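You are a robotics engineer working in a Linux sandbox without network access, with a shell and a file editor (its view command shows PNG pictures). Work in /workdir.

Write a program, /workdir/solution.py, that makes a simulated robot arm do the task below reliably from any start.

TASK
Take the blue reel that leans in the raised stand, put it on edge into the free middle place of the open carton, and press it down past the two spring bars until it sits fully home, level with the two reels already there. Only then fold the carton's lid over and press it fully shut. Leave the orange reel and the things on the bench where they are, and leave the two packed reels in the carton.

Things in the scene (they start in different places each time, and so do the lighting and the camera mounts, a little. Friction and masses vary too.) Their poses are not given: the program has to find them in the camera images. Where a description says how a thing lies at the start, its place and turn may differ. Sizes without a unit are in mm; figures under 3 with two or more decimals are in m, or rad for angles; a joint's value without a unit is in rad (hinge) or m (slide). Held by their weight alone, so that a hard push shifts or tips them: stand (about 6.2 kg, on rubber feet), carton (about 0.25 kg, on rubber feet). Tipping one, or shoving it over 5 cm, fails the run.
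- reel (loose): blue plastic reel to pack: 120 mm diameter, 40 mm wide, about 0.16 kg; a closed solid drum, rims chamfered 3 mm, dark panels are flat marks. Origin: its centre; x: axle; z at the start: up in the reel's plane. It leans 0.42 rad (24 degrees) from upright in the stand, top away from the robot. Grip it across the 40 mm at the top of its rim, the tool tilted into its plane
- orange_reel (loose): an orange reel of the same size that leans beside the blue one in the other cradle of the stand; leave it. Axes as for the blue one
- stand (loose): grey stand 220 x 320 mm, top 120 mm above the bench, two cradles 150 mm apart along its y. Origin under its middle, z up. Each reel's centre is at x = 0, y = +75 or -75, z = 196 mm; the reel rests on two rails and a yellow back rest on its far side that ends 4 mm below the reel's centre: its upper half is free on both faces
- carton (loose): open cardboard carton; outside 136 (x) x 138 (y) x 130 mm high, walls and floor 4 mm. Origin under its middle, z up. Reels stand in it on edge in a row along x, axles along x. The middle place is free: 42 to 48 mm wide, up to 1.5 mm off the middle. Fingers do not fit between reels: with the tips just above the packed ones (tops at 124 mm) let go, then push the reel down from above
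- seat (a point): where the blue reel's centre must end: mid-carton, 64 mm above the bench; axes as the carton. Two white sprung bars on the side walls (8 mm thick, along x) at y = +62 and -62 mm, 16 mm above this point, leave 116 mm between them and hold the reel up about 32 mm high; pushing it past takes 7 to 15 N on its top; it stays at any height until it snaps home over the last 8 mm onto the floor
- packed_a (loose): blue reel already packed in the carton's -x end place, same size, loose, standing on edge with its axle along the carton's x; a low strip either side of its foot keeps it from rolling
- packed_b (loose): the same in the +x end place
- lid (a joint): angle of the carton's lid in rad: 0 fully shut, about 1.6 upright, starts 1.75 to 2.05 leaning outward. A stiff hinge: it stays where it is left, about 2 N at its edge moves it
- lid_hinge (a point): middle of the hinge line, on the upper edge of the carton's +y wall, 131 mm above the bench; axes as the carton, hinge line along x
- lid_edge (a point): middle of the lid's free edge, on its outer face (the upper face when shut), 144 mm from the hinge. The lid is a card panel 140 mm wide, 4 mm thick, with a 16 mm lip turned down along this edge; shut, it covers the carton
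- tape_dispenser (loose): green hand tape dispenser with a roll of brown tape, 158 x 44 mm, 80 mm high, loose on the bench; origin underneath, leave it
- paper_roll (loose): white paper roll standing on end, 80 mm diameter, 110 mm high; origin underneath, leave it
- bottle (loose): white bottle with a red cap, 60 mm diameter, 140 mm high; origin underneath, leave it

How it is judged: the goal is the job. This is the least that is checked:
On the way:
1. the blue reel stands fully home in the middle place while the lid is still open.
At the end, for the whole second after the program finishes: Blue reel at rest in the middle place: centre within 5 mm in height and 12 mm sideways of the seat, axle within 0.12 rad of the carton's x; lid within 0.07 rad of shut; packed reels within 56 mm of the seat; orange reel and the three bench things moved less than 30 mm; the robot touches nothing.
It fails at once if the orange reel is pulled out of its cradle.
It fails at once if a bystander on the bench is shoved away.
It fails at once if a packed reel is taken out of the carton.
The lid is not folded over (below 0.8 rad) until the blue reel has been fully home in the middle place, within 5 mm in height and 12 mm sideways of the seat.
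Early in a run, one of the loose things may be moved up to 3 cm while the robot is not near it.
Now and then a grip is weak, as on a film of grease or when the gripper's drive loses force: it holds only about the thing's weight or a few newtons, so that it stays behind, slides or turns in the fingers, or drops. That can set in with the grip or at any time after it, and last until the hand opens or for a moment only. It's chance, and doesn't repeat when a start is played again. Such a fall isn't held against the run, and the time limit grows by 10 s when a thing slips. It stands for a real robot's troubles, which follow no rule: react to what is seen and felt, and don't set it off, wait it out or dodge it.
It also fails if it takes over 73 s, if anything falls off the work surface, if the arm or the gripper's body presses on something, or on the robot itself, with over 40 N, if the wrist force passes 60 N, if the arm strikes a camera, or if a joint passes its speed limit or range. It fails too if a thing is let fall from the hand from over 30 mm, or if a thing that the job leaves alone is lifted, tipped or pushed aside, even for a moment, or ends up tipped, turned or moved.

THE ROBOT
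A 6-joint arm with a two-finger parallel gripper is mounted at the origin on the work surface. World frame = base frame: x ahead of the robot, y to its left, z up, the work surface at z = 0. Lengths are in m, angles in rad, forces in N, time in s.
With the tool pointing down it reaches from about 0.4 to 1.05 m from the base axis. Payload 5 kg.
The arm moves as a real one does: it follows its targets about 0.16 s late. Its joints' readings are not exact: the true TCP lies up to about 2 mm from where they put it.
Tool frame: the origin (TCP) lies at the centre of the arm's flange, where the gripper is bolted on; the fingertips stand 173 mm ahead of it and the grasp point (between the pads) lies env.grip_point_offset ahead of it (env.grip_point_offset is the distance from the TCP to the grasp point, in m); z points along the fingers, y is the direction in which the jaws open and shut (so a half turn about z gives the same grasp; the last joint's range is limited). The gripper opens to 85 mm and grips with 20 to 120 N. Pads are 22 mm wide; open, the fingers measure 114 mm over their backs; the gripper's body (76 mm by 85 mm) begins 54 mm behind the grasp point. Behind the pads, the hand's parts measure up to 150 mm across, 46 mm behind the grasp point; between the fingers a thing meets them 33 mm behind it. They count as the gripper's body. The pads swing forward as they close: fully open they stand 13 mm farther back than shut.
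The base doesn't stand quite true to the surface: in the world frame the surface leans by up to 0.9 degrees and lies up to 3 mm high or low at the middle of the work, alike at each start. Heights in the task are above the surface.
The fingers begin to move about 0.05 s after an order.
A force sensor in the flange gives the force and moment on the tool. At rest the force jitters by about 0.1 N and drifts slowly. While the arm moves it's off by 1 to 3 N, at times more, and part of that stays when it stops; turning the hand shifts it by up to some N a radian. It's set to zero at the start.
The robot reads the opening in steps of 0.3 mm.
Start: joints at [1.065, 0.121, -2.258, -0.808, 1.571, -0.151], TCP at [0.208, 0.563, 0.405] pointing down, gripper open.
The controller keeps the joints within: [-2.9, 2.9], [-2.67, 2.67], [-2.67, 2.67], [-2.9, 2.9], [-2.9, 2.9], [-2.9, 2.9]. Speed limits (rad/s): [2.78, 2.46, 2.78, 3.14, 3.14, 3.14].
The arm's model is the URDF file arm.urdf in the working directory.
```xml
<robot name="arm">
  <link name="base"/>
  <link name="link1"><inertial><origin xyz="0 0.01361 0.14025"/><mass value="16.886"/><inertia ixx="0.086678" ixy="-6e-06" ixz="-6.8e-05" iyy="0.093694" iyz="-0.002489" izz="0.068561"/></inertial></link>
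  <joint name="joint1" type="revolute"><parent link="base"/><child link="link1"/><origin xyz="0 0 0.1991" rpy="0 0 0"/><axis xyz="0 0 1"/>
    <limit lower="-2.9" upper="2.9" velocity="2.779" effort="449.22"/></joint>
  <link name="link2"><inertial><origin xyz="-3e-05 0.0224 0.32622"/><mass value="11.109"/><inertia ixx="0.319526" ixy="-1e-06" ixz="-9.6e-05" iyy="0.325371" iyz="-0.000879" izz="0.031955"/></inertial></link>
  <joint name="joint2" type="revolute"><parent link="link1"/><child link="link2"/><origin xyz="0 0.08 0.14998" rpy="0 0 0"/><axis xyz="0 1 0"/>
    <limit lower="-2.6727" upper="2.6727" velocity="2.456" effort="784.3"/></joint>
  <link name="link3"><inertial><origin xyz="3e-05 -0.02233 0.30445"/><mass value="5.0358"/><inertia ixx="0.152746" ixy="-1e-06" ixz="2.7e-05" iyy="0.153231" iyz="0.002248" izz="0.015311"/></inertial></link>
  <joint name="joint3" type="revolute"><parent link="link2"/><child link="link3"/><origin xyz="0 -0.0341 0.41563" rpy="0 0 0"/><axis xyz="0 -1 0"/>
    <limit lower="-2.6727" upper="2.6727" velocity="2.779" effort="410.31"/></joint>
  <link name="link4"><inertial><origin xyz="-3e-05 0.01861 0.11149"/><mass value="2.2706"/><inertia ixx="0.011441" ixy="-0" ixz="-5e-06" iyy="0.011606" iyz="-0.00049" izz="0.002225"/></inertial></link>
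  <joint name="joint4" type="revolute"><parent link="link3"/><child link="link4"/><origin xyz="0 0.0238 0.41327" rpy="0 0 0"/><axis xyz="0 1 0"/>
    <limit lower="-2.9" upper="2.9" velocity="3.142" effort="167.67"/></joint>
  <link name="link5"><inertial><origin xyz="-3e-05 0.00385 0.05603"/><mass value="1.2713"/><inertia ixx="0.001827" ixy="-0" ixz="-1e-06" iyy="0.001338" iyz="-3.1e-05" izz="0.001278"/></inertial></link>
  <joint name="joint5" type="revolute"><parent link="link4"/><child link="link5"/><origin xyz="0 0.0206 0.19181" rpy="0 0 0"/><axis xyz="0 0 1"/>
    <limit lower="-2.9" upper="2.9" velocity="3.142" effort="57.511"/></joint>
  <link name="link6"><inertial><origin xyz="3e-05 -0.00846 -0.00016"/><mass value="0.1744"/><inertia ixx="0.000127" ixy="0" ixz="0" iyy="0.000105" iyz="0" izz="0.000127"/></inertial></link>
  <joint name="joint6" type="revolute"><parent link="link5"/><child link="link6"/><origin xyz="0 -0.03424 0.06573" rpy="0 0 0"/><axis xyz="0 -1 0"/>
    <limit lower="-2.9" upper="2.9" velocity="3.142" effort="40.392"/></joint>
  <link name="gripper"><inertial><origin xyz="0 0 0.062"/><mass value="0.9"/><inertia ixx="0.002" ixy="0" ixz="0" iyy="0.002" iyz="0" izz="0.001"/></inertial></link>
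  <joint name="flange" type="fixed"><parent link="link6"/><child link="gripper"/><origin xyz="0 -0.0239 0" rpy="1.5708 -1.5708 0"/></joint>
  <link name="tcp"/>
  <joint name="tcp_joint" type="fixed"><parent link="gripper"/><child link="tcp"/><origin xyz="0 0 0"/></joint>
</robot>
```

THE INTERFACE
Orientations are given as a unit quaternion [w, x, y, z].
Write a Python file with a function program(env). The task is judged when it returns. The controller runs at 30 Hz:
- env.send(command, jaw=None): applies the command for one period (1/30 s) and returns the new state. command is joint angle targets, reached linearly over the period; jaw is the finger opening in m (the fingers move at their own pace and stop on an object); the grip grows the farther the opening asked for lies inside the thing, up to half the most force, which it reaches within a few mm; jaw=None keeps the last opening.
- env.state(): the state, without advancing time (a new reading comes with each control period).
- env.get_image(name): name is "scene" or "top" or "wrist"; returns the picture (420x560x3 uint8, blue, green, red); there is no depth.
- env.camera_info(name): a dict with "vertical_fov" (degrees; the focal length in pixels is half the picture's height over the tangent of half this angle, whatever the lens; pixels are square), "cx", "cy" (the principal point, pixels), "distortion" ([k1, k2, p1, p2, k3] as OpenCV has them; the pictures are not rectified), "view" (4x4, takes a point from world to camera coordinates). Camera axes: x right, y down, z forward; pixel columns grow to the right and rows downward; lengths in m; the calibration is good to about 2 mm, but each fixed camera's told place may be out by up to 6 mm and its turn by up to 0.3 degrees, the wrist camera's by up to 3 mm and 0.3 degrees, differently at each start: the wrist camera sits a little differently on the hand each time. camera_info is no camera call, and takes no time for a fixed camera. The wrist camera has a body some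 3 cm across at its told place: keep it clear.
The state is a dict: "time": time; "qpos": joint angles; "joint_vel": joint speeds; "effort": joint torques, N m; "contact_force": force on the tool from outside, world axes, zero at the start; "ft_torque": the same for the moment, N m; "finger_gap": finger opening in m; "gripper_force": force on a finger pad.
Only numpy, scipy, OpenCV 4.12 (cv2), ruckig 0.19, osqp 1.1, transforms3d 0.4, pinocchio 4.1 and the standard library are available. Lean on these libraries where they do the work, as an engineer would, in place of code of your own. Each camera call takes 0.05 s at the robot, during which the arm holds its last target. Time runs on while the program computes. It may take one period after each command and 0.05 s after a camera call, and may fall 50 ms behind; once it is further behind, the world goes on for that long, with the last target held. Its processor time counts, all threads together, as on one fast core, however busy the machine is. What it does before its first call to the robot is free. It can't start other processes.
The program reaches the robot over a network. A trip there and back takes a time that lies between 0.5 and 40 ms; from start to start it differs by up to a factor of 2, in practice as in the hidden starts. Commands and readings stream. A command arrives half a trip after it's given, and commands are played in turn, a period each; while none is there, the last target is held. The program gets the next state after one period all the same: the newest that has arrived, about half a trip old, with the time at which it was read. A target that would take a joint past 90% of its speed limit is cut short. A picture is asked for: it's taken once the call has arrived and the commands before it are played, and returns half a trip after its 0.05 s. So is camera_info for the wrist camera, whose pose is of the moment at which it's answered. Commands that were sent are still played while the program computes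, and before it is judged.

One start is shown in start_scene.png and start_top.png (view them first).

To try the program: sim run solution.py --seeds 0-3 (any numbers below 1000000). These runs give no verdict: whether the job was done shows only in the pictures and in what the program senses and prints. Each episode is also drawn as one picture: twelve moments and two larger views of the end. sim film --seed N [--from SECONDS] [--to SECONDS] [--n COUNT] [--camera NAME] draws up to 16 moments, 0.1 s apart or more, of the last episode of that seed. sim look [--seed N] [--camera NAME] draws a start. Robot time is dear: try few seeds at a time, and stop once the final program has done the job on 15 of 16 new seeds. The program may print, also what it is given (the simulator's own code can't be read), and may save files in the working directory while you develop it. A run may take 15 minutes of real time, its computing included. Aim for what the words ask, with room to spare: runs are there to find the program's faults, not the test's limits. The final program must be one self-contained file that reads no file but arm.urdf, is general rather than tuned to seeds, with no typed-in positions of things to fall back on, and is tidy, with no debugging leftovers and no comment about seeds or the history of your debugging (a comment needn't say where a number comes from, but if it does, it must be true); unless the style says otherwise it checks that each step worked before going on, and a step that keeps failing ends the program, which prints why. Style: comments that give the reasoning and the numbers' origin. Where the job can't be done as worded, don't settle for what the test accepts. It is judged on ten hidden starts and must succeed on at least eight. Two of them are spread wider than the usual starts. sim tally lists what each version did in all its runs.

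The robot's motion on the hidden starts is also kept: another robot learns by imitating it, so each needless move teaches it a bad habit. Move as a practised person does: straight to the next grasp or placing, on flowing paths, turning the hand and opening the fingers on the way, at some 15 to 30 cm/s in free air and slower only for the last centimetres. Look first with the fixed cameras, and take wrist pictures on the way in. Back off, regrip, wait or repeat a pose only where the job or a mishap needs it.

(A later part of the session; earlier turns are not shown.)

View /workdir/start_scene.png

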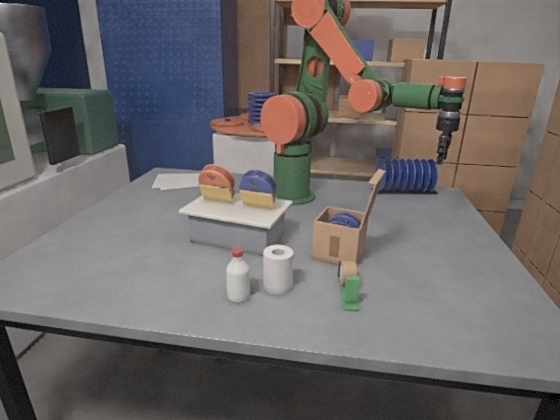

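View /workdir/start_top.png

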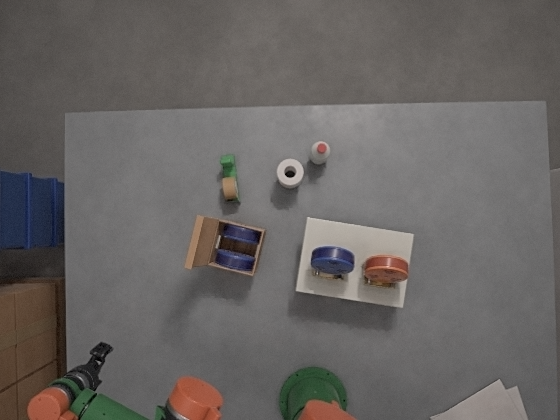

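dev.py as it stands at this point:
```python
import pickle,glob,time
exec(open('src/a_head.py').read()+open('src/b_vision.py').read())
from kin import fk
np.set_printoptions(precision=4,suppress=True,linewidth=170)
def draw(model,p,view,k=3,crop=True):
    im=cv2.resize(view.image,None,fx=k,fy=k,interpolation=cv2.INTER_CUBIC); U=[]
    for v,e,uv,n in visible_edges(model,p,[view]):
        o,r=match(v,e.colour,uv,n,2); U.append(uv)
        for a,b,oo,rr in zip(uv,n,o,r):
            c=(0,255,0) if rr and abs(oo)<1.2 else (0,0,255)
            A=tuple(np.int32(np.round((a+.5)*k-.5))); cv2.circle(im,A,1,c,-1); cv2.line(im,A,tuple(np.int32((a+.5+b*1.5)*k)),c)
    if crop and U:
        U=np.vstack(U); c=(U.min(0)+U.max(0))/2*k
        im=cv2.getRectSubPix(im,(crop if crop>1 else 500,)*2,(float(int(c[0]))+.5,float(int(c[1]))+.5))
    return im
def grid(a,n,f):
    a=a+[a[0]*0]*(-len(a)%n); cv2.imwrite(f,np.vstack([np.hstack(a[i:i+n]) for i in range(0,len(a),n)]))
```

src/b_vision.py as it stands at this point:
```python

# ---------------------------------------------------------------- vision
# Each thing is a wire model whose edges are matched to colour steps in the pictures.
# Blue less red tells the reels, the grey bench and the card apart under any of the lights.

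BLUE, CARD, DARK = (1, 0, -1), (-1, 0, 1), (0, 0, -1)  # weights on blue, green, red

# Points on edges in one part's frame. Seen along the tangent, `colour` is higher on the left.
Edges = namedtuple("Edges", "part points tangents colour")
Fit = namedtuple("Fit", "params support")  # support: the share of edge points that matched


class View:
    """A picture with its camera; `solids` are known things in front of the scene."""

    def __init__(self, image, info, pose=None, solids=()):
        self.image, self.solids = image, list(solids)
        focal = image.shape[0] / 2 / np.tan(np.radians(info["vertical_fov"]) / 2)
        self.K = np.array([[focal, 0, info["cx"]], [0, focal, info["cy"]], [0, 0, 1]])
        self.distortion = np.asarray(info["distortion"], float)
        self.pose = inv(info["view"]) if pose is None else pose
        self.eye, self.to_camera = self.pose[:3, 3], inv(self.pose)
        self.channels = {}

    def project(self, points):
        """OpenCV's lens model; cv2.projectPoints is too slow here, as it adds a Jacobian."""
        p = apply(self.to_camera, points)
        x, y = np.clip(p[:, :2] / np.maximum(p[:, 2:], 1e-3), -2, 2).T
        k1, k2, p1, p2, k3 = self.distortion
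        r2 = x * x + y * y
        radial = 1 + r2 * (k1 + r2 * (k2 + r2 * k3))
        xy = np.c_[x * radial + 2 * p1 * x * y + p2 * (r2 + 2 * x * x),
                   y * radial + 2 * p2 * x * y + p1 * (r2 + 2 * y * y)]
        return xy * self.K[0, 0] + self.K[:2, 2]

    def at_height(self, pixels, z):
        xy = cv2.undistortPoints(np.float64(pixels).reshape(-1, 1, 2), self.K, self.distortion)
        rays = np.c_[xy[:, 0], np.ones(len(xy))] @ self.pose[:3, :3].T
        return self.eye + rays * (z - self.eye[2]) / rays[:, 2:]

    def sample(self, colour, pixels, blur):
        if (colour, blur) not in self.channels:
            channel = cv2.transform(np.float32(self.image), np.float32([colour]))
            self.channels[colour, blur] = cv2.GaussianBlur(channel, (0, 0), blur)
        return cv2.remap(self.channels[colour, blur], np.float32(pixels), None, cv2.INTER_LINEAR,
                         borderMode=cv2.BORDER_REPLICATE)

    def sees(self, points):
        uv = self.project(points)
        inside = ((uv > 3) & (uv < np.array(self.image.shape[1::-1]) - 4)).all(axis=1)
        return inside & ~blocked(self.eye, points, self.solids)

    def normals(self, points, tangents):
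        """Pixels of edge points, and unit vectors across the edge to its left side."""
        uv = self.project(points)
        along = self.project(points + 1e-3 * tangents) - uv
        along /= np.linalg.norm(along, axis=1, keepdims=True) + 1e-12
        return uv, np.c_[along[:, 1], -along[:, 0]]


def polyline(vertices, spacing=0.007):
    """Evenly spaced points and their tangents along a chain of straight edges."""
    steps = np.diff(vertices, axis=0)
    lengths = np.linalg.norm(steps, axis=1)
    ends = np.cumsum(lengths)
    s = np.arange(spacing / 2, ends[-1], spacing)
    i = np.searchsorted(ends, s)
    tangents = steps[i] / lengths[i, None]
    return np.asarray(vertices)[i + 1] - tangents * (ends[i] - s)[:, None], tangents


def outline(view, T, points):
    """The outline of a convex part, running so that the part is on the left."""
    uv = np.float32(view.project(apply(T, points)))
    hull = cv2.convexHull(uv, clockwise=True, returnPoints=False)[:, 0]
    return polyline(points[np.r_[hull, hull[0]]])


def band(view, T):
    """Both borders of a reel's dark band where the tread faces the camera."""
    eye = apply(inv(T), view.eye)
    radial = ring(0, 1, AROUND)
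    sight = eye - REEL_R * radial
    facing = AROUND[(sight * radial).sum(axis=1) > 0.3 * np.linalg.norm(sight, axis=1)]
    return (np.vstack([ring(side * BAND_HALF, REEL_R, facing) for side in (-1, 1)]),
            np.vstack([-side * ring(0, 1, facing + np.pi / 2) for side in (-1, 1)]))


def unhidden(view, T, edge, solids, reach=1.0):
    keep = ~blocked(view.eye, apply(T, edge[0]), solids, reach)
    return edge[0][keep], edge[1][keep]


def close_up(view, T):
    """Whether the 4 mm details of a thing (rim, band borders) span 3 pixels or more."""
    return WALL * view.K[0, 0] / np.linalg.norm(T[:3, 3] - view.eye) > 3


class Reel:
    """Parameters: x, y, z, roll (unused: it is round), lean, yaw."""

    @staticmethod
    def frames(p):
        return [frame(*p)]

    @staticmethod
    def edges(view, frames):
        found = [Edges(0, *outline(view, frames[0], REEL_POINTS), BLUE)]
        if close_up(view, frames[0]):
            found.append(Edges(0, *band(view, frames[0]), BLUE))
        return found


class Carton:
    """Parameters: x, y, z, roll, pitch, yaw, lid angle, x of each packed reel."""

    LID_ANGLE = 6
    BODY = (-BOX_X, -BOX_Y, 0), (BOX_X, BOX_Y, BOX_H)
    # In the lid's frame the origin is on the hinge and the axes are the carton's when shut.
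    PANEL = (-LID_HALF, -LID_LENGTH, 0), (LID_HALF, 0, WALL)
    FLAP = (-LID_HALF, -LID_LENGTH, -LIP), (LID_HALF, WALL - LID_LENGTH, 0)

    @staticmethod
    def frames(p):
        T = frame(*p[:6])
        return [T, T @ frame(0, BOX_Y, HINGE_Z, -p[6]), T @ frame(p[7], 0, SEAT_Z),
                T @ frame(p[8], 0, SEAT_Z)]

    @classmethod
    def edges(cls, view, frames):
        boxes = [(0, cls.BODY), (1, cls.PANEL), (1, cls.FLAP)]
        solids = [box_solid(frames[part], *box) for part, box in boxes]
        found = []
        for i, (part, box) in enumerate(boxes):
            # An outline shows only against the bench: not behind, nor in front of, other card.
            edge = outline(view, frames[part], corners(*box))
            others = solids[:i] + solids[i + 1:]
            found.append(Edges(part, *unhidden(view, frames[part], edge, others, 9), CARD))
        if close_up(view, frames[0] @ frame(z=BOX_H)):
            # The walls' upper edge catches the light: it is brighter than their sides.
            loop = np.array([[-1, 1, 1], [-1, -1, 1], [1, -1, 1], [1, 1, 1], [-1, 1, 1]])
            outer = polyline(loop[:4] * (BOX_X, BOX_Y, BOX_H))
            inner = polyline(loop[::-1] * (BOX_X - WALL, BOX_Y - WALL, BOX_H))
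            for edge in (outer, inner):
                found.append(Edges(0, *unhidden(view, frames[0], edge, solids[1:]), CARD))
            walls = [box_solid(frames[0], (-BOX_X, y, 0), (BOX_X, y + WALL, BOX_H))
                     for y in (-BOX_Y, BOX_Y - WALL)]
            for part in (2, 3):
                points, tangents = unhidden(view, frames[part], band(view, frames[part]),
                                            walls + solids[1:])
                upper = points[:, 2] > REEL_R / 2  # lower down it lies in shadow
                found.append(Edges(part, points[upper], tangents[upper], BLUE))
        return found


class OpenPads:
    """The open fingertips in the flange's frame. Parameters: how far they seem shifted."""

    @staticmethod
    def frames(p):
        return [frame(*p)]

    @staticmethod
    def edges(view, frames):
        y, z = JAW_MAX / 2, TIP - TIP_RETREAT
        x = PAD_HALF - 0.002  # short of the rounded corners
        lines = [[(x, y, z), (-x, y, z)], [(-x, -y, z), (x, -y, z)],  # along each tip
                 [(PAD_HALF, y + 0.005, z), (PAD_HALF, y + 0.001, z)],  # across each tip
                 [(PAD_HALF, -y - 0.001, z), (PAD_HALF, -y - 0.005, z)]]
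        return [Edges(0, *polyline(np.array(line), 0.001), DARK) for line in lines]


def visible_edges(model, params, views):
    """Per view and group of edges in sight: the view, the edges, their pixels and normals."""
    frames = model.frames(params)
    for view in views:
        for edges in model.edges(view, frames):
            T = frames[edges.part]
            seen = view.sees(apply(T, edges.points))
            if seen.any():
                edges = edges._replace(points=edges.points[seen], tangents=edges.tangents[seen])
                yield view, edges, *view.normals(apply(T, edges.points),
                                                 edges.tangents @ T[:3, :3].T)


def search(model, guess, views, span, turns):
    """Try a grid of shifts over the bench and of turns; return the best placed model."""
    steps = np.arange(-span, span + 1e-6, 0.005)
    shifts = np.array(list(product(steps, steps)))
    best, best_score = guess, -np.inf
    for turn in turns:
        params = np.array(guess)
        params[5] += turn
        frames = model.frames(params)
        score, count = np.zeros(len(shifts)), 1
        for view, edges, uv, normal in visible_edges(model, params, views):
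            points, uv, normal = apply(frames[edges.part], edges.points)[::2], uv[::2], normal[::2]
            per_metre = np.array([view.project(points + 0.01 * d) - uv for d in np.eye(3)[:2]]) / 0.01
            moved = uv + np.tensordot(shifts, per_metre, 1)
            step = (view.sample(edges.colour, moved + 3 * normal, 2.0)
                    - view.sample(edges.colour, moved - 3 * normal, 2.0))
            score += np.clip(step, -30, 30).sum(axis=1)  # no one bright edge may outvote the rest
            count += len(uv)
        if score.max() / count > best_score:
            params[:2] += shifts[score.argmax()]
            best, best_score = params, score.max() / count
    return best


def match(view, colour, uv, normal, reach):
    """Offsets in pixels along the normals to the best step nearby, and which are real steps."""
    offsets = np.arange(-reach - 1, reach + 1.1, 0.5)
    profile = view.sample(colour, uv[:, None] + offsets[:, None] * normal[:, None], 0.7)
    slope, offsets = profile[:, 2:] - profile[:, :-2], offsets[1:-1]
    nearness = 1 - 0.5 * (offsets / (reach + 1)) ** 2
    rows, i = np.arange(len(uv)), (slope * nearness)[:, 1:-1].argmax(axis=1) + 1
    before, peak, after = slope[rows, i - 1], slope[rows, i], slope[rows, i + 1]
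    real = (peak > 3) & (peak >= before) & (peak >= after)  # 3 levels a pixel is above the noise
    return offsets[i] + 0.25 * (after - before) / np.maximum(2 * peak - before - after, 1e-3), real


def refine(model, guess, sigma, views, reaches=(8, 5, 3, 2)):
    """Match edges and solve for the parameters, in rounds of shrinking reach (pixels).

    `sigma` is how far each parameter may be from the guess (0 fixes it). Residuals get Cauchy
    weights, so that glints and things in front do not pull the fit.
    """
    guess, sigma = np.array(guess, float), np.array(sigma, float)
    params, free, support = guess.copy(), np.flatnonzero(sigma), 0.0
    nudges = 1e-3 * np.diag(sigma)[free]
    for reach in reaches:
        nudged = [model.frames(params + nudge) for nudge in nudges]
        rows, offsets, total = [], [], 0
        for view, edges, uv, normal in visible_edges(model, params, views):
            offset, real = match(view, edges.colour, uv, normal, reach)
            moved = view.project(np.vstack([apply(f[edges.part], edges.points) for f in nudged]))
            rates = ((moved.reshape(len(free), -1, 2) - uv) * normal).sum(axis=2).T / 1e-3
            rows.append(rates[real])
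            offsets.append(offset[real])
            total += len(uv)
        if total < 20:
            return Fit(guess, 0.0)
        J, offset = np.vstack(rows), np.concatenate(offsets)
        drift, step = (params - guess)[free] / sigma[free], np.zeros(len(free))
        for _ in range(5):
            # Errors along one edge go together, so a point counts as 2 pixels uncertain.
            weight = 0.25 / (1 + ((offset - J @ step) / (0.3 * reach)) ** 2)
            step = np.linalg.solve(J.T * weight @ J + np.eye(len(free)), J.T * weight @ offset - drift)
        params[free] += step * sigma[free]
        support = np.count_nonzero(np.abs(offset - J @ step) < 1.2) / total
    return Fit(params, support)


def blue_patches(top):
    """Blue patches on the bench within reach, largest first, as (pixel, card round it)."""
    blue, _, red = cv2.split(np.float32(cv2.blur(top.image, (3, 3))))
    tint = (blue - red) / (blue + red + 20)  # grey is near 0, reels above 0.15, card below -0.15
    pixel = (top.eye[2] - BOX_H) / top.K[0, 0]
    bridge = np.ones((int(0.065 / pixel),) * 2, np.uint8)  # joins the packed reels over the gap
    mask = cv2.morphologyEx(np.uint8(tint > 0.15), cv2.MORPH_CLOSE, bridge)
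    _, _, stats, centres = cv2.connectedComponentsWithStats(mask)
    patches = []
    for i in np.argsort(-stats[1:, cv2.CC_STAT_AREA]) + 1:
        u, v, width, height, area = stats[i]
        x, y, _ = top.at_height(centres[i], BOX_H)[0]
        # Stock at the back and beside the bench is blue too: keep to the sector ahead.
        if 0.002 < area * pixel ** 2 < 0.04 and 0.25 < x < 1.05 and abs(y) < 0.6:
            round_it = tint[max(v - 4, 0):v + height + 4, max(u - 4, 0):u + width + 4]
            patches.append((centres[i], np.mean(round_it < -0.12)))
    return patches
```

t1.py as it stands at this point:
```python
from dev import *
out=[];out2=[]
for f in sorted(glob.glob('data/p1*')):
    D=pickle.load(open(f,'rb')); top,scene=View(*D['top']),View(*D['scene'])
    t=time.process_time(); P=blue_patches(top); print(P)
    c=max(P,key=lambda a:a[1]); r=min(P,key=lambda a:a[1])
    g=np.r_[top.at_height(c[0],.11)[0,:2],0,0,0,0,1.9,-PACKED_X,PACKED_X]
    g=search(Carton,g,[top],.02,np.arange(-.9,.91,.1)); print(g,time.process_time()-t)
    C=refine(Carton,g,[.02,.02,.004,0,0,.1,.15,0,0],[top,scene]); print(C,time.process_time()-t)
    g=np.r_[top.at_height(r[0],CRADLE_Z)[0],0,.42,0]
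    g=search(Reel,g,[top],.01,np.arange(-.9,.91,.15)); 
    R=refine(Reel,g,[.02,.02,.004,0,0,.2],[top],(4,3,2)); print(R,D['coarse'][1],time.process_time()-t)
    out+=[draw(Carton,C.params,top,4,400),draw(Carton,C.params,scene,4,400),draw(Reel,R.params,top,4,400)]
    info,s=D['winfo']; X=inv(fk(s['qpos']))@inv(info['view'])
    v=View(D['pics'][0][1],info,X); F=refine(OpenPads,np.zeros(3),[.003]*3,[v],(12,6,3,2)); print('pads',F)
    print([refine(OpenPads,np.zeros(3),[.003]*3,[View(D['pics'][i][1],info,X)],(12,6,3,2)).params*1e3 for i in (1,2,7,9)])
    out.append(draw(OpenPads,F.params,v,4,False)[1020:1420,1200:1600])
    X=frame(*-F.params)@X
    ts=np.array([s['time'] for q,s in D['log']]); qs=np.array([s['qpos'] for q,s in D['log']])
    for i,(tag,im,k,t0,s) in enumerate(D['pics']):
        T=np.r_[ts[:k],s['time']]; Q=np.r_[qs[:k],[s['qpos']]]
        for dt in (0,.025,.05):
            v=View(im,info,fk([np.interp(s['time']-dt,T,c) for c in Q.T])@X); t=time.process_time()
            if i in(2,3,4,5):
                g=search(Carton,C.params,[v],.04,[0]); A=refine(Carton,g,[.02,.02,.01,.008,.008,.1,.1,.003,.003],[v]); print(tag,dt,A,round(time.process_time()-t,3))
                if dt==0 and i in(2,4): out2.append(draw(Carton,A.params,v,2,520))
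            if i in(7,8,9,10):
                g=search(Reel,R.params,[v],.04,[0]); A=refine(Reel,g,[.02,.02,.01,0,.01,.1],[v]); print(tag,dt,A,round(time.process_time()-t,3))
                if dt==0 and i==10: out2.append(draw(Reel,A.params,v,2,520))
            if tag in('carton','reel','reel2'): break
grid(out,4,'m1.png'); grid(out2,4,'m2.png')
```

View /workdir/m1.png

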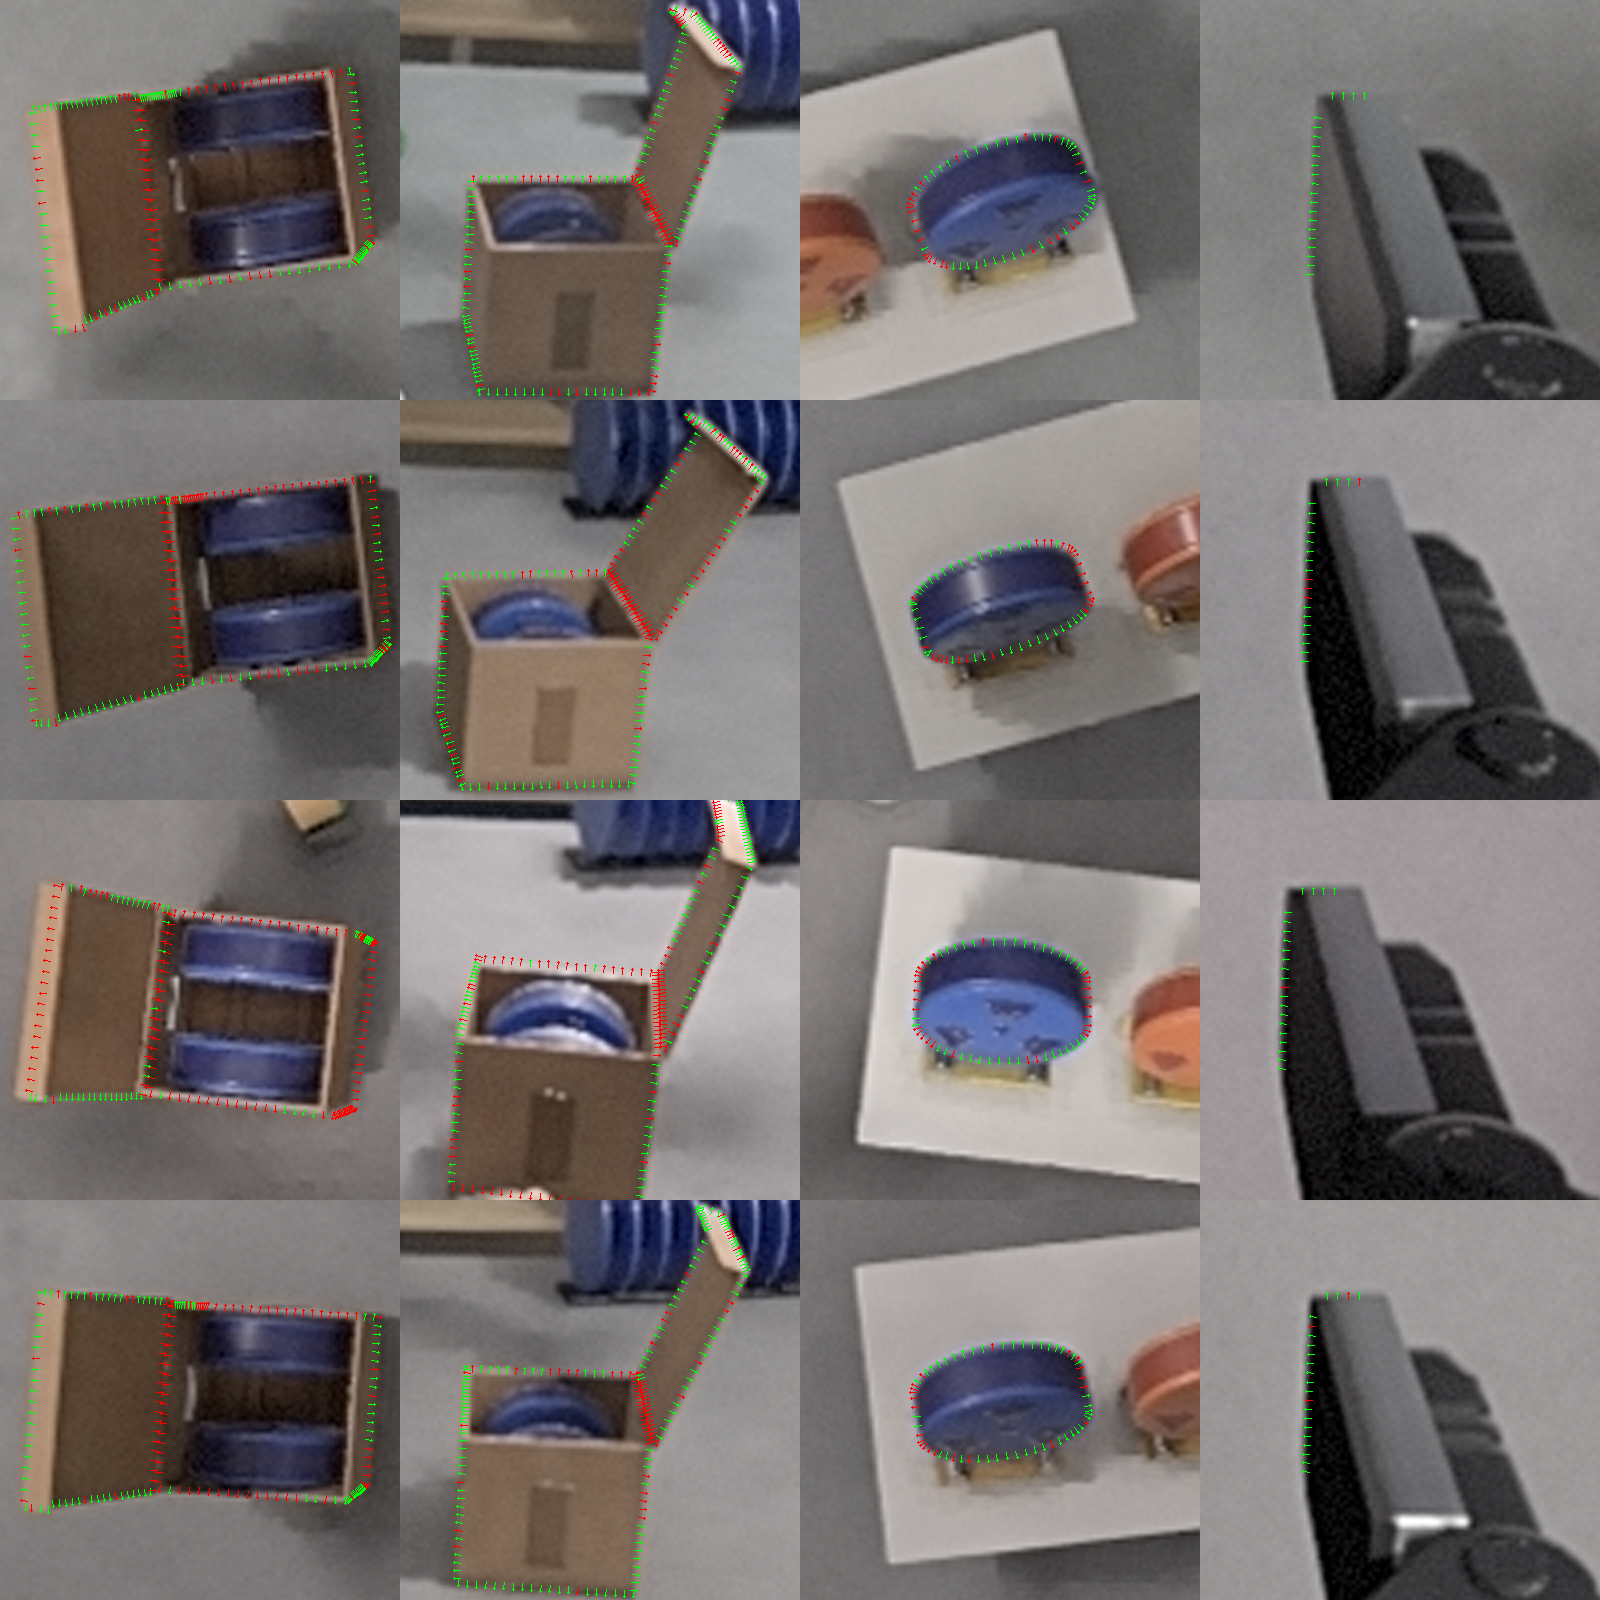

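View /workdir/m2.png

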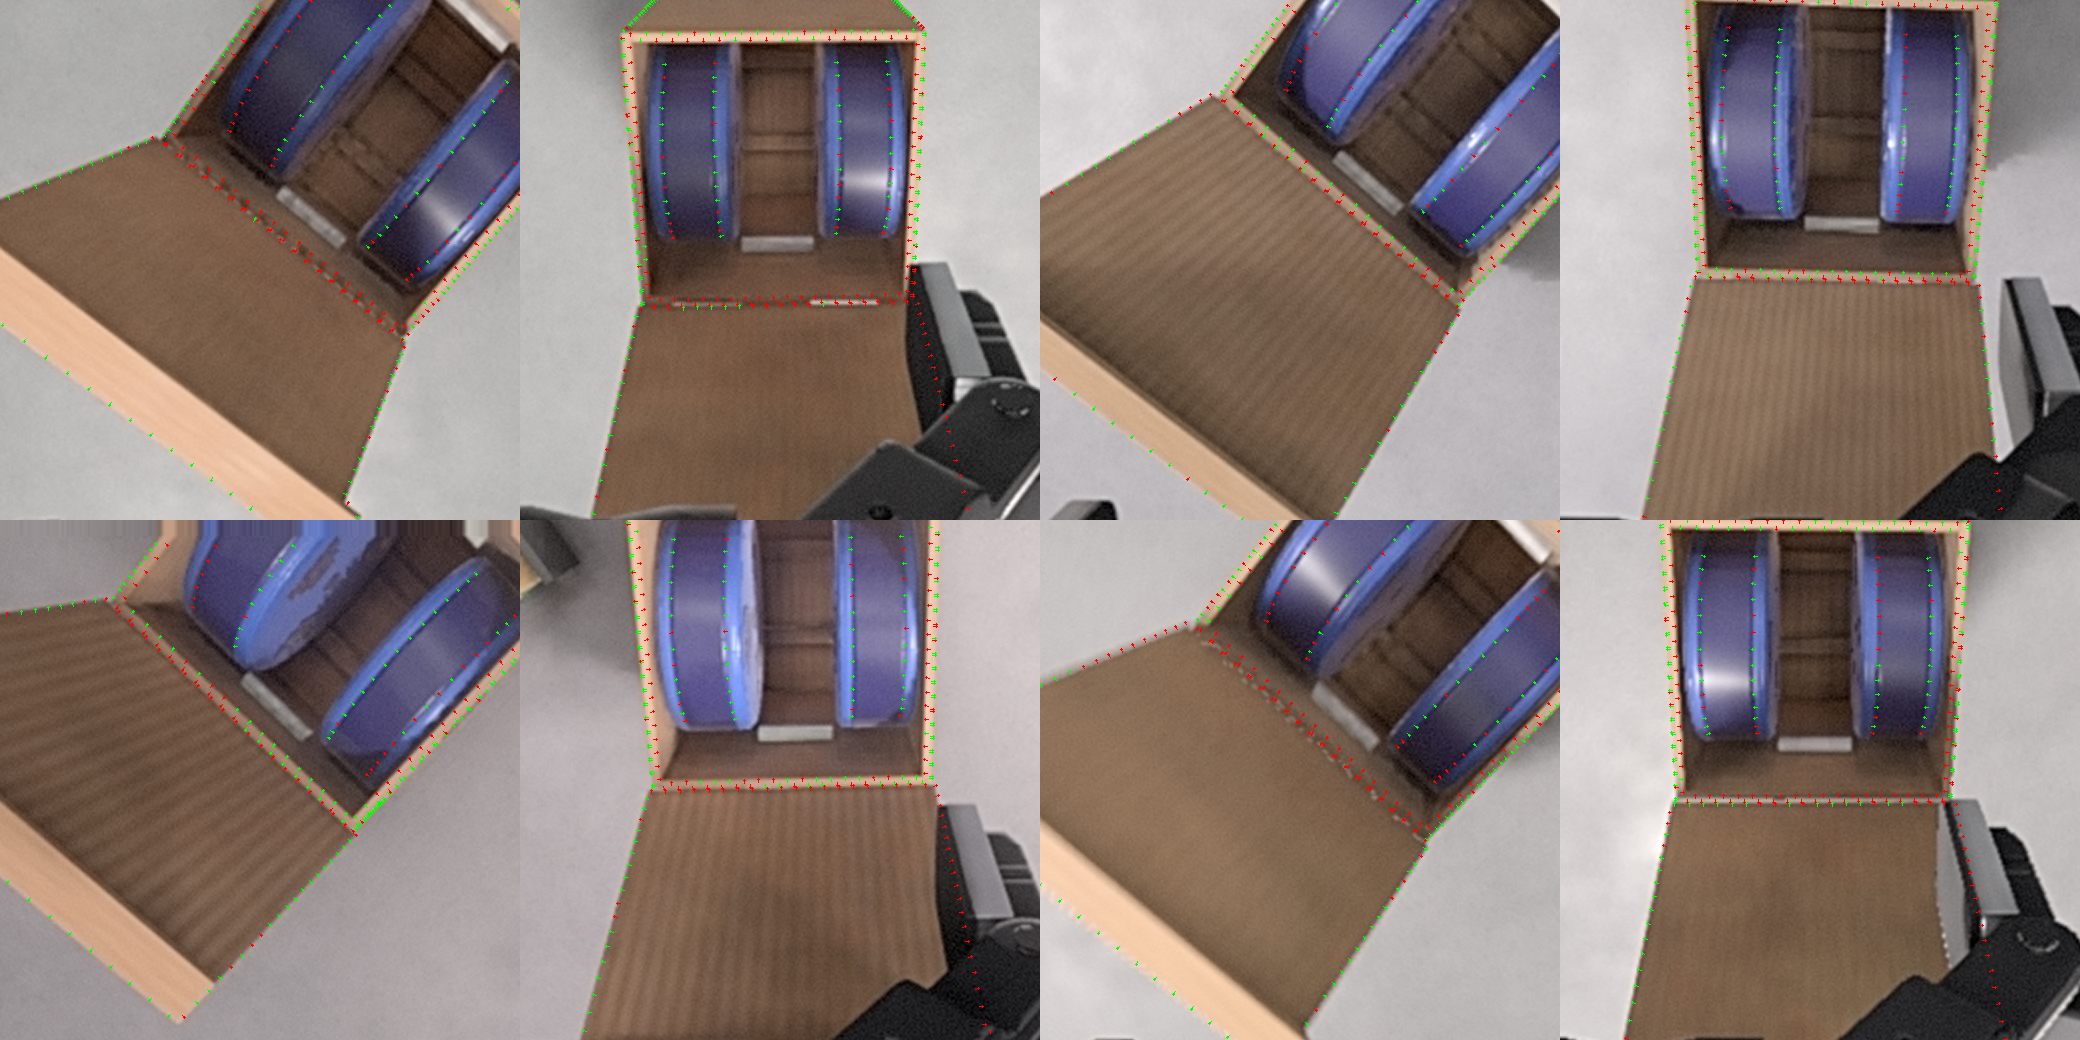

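```bash
cd /workdir; python - <<'E'
s=open('src/b_vision.py').read()
a=s.index('def match('); b=s.index('def refine(')
s=s[:a]+'''def match(view, colour, uv, normal, reach):
    """Offsets in pixels along the normals to the best step nearby, and which are real steps.

    The cameras blur colour more than brightness, so colour says whether a step is the right
    kind, and brightness, rising or falling, says just where it is.
    """
    offsets = np.arange(-reach - 1, reach + 1.1, 0.5)
    pixels = uv[:, None] + offsets[:, None] * normal[:, None]
    tint, grey = (view.sample(weights, pixels, 0.7) for weights in (colour, GREY))
    tint, grey = tint[:, 2:] - tint[:, :-2], np.abs(grey[:, 2:] - grey[:, :-2])
    slope, offsets = tint + np.minimum(2 * grey, 8 * np.maximum(tint, 0)), offsets[1:-1]
    nearness = 1 - 0.5 * (offsets / (reach + 1)) ** 2
    rows, i = np.arange(len(uv)), (slope * nearness)[:, 1:-1].argmax(axis=1) + 1
    before, peak, after = slope[rows, i - 1], slope[rows, i], slope[rows, i + 1]
    real = (peak > 8) & (peak >= before) & (peak >= after)  # 8 levels is clear of the noise
    return offsets[i] + 0.25 * (after - before) / np.maximum(2 * peak - before - after, 1e-3), real


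'''+s[b:]
s=s.replace("BLUE, CARD, DARK = (1, 0, -1), (-1, 0, 1), (0, 0, -1)  # weights on blue, green, red","BLUE, CARD, DARK = (1, 0, -1), (-1, 0, 1), (0, 0, -1)  # weights on blue, green, red\nGREY = (0.114, 0.587, 0.299)")
s=s.replace('''            found.append(Edges(part, *unhidden(view, frames[part], edge, others, 9), CARD))
''','''            points, tangents = unhidden(view, frames[part], edge, others, 9)
            off_hinge = np.hypot(*apply(inv(frames[1]) @ frames[part], points).T[1:]) > 2 * WALL
            found.append(Edges(part, points[off_hinge], tangents[off_hinge], CARD))
''')
s=s.replace('''            outer = polyline(loop[:4] * (BOX_X, BOX_Y, BOX_H))
            inner = polyline(loop[::-1] * (BOX_X''','''            outer = polyline(loop[:4] * (BOX_X, BOX_Y, BOX_H))
            inner = polyline(loop[3::-1] * (BOX_X''').replace("[1, 1, 1], [-1, 1, 1]])","[1, 1, 1]])").replace("loop[:4]","loop").replace("loop[3::-1]","loop[::-1]")
open('src/b_vision.py','w').write(s)
s=open('t1.py').read()
s=s.replace("for dt in (0,.025,.05)","for dt in (.055,)").replace("dt==0 and ","").replace("i==10","i==9").replace("i in(2,4): out2","i in(4,5): out2").replace("grid(out2,4","grid(out2,3")
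open('t1.py','w').write(s)
E
OMP_NUM_THREADS=1 python t1.py
```

View /workdir/m2.png

```text
[(array([214.8996, 272.3499]), np.float64(0.3215)), (array([368.979 , 227.8598]), np.float64(0.02923331494760066))]
[ 0.4544  0.2595  0.      0.      0.      0.2     1.9    -0.0425  0.0425] 0.14863594800000002
Fit(params=array([ 0.4517,  0.259 ,  0.0078,  0.    ,  0.    ,  0.1262,  1.797 , -0.0425,  0.0425]), support=np.float64(0.8269230769230769)) 0.198002723
Fit(params=array([ 0.5654, -0.1766,  0.1956,  0.    ,  0.42  ,  0.2767]), support=np.float64(0.734375)) 0.2278398177369709 0.231221252
pads Fit(params=array([-0.0029,  0.0014, -0.0026]), support=np.float64(0.9545454545454546))
[array([-2.4724,  1.538 , -2.8797]), array([-2.8012,  1.4356, -2.774 ]), array([-2.8026,  1.5577, -2.7797]), array([-2.4643,  1.6074, -3.0397])]
tocarton 0.055 Fit(params=array([ 0.4472,  0.2561, -0.0053,  0.0008,  0.0012,  0.137 ,  1.815 , -0.0428,  0.0413]), support=np.float64(0.7224489795918367)) 0.074
carton 0.055 Fit(params=array([ 0.4458,  0.2551, -0.0057, -0.0056,  0.0025,  0.1467,  1.8022, -0.0431,  0.0424]), support=np.float64(0.7231270358306189)) 0.074
toreel 0.055 Fit(params=array([ 0.4452,  0.2566, -0.0054, -0.001 ,  0.001 ,  0.1493,  1.7889, -0.0429,  0.0423]), support=np.float64(0.6666666666666666)) 0.064
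toreel 0.055 Fit(params=array([ 0.4444,  0.2574, -0.0052, -0.0012, -0.0022,  0.1487,  1.7974, -0.0436,  0.0422]), support=np.float64(0.6)) 0.058
reel 0.055 Fit(params=array([ 0.5587, -0.1785,  0.1938,  0.    ,  0.4194,  0.2602]), support=np.float64(0.6451612903225806)) 0.019
toreel2 0.055 Fit(params=array([ 0.5594, -0.1784,  0.1944,  0.    ,  0.4189,  0.2479]), support=np.float64(0.5591397849462365)) 0.018
reel2 0.055 Fit(params=array([ 0.5586, -0.1778,  0.1932,  0.    ,  0.4198,  0.2558]), support=np.float64(0.6067415730337079)) 0.018
[(array([213.1659, 258.6138]), np.float64(0.22863636363636364)), (array([336.9903, 267.2934]), np.float64(0.0425531914893617))]
[ 0.4471  0.3015  0.      0.      0.      0.1     1.9    -0.0425  0.0425] 0.08821936399999997
Fit(params=array([ 0.454 ,  0.2894, -0.0038,  0.    ,  0.    ,  0.1347,  2.0525, -0.0425,  0.0425]), support=np.float64(0.6325878594249201)) 0.122598392
Fit(params=array([ 0.4372, -0.075 ,  0.1954,  0.    ,  0.42  ,  0.3036]), support=np.float64(0.75)) 0.34017571876007824 0.14357379399999992
pads Fit(params=array([-0.001 ,  0.0007, -0.003 ]), support=np.float64(0.8636363636363636))
[array([-1.1188,  0.614 , -2.972 ]), array([-1.0821,  0.6248, -2.9826]), array([-1.1569,  0.5999, -2.9122]), array([-1.1204,  0.5952, -2.9891])]
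tocarton 0.055 Fit(params=array([ 0.454 ,  0.2905, -0.0052, -0.0003,  0.0023,  0.1553,  2.0771, -0.0419,  0.0423]), support=np.float64(0.7229437229437229)) 0.042
carton 0.055 Fit(params=array([ 0.4536,  0.2882, -0.0059,  0.0003, -0.0005,  0.1423,  2.0759, -0.042 ,  0.0424]), support=np.float64(0.5852090032154341)) 0.037
toreel 0.055 Fit(params=array([ 0.4531,  0.2886, -0.0055, -0.0017,  0.0027,  0.1464,  2.0771, -0.0419,  0.0423]), support=np.float64(0.7348993288590604)) 0.036
toreel 0.055 Fit(params=array([ 0.4525,  0.2898, -0.0059, -0.0017,  0.0015,  0.1462,  2.0804, -0.0419,  0.0423]), support=np.float64(0.7789855072463768)) 0.035
reel 0.055 Fit(params=array([ 0.4327, -0.0718,  0.1886,  0.    ,  0.4197,  0.2904]), support=np.float64(0.6153846153846154)) 0.011
toreel2 0.055 Fit(params=array([ 0.4328, -0.0715,  0.1891,  0.    ,  0.4207,  0.2991]), support=np.float64(0.5714285714285714)) 0.015
reel2 0.055 Fit(params=array([ 0.4331, -0.0711,  0.1889,  0.    ,  0.4189,  0.3051]), support=np.float64(0.4943820224719101)) 0.012
[(array([207.0598, 234.8432]), np.float64(0.2597402597402597)), (array([337.4863, 232.3584]), np.float64(0.024324324324324326))]
[ 0.5549  0.297   0.      0.      0.     -0.1     1.9    -0.0425  0.0425] 0.057524245000000196
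Fit(params=array([ 0.5543,  0.2914, -0.0047,  0.    ,  0.    , -0.1357,  1.8314, -0.0425,  0.0425]), support=np.float64(0.569620253164557)) 0.09124371500000006
Fit(params=array([ 0.5497, -0.0769,  0.1956,  0.    ,  0.42  , -0.0944]), support=np.float64(0.734375)) -0.14189612927874626 0.11256030799999994
pads Fit(params=array([-0.0023, -0.0014, -0.0023]), support=np.float64(0.9318181818181818))
[array([-1.2587, -0.3309, -4.2067]), array([-2.396 , -1.3603, -2.0137]), array([-2.2857, -1.3413, -2.1838]), array([-2.2412, -1.3392, -2.2543])]
tocarton 0.055 Fit(params=array([ 0.5574,  0.286 , -0.007 , -0.0011,  0.0028, -0.119 ,  1.8568, -0.0417,  0.043 ]), support=np.float64(0.7285714285714285)) 0.035
carton 0.055 Fit(params=array([ 0.556 ,  0.2871, -0.005 ,  0.0028,  0.0024, -0.1157,  1.8741, -0.0428,  0.0423]), support=np.float64(0.7379518072289156)) 0.038
toreel 0.055 Fit(params=array([ 0.5558,  0.2868, -0.0061, -0.005 ,  0.0009, -0.1098,  1.8412, -0.0422,  0.0426]), support=np.float64(0.6870967741935484)) 0.036
toreel 0.055 Fit(params=array([ 0.5547,  0.2856, -0.0068, -0.0025,  0.0016, -0.1104,  1.8337, -0.042 ,  0.0426]), support=np.float64(0.7132616487455197)) 0.035
reel 0.055 Fit(params=array([ 0.5501, -0.0839,  0.1865,  0.    ,  0.4201, -0.1197]), support=np.float64(0.5670103092783505)) 0.012
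toreel2 0.055 Fit(params=array([ 0.5503, -0.0866,  0.1895,  0.    ,  0.4211, -0.128 ]), support=np.float64(0.4948453608247423)) 0.011
reel2 0.055 Fit(params=array([ 0.5513, -0.0865,  0.1907,  0.    ,  0.4173, -0.1209]), support=np.float64(0.43157894736842106)) 0.012
[(array([198.5093, 257.3224]), np.float64(0.27708333333333335)), (array([339.1877, 245.0415]), np.float64(0.0))]
[ 0.4868  0.3085  0.      0.      0.     -0.      1.9    -0.0425  0.0425] 0.05423144699999982
Fit(params=array([ 0.4841,  0.3089, -0.0007,  0.    ,  0.    , -0.0485,  1.9078, -0.0425,  0.0425]), support=np.float64(0.7993630573248408)) 0.08064233899999973
Fit(params=array([ 0.5199, -0.0991,  0.1954,  0.    ,  0.42  ,  0.1362]), support=np.float64(0.859375)) 0.19915260913996183 0.09596366499999975
pads Fit(params=array([-0.0034,  0.0011, -0.0012]), support=np.float64(0.8863636363636364))
[array([-1.9112,  2.3693, -3.7409]), array([-3.3764,  0.9414, -1.105 ]), array([-3.3715,  1.0264, -1.2548]), array([-3.4052,  1.0248, -1.2823])]
tocarton 0.055 Fit(params=array([ 0.477 ,  0.3024, -0.007 , -0.0011,  0.0001, -0.046 ,  1.9641, -0.0427,  0.0418]), support=np.float64(0.7149122807017544)) 0.036
carton 0.055 Fit(params=array([ 0.4757,  0.3051, -0.0074,  0.0073,  0.0002, -0.0461,  1.9139, -0.043 ,  0.0418]), support=np.float64(0.5391566265060241)) 0.042
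toreel 0.055 Fit(params=array([ 0.4754,  0.3008, -0.0067, -0.0041,  0.0008, -0.0465,  1.9208, -0.0425,  0.0418]), support=np.float64(0.6755852842809364)) 0.045
toreel 0.055 Fit(params=array([ 0.4744,  0.3007, -0.0073,  0.0019,  0.0044, -0.0446,  1.9107, -0.0419,  0.0429]), support=np.float64(0.6254545454545455)) 0.047
reel 0.055 Fit(params=array([ 0.5091, -0.1004,  0.189 ,  0.    ,  0.4202,  0.1214]), support=np.float64(0.5384615384615384)) 0.021
toreel2 0.055 Fit(params=array([ 0.509 , -0.1006,  0.1886,  0.    ,  0.42  ,  0.1243]), support=np.float64(0.4835164835164835)) 0.022
reel2 0.055 Fit(params=array([ 0.5102, -0.0977,  0.1904,  0.    ,  0.4199,  0.1141]), support=np.float64(0.48314606741573035)) 0.022
```

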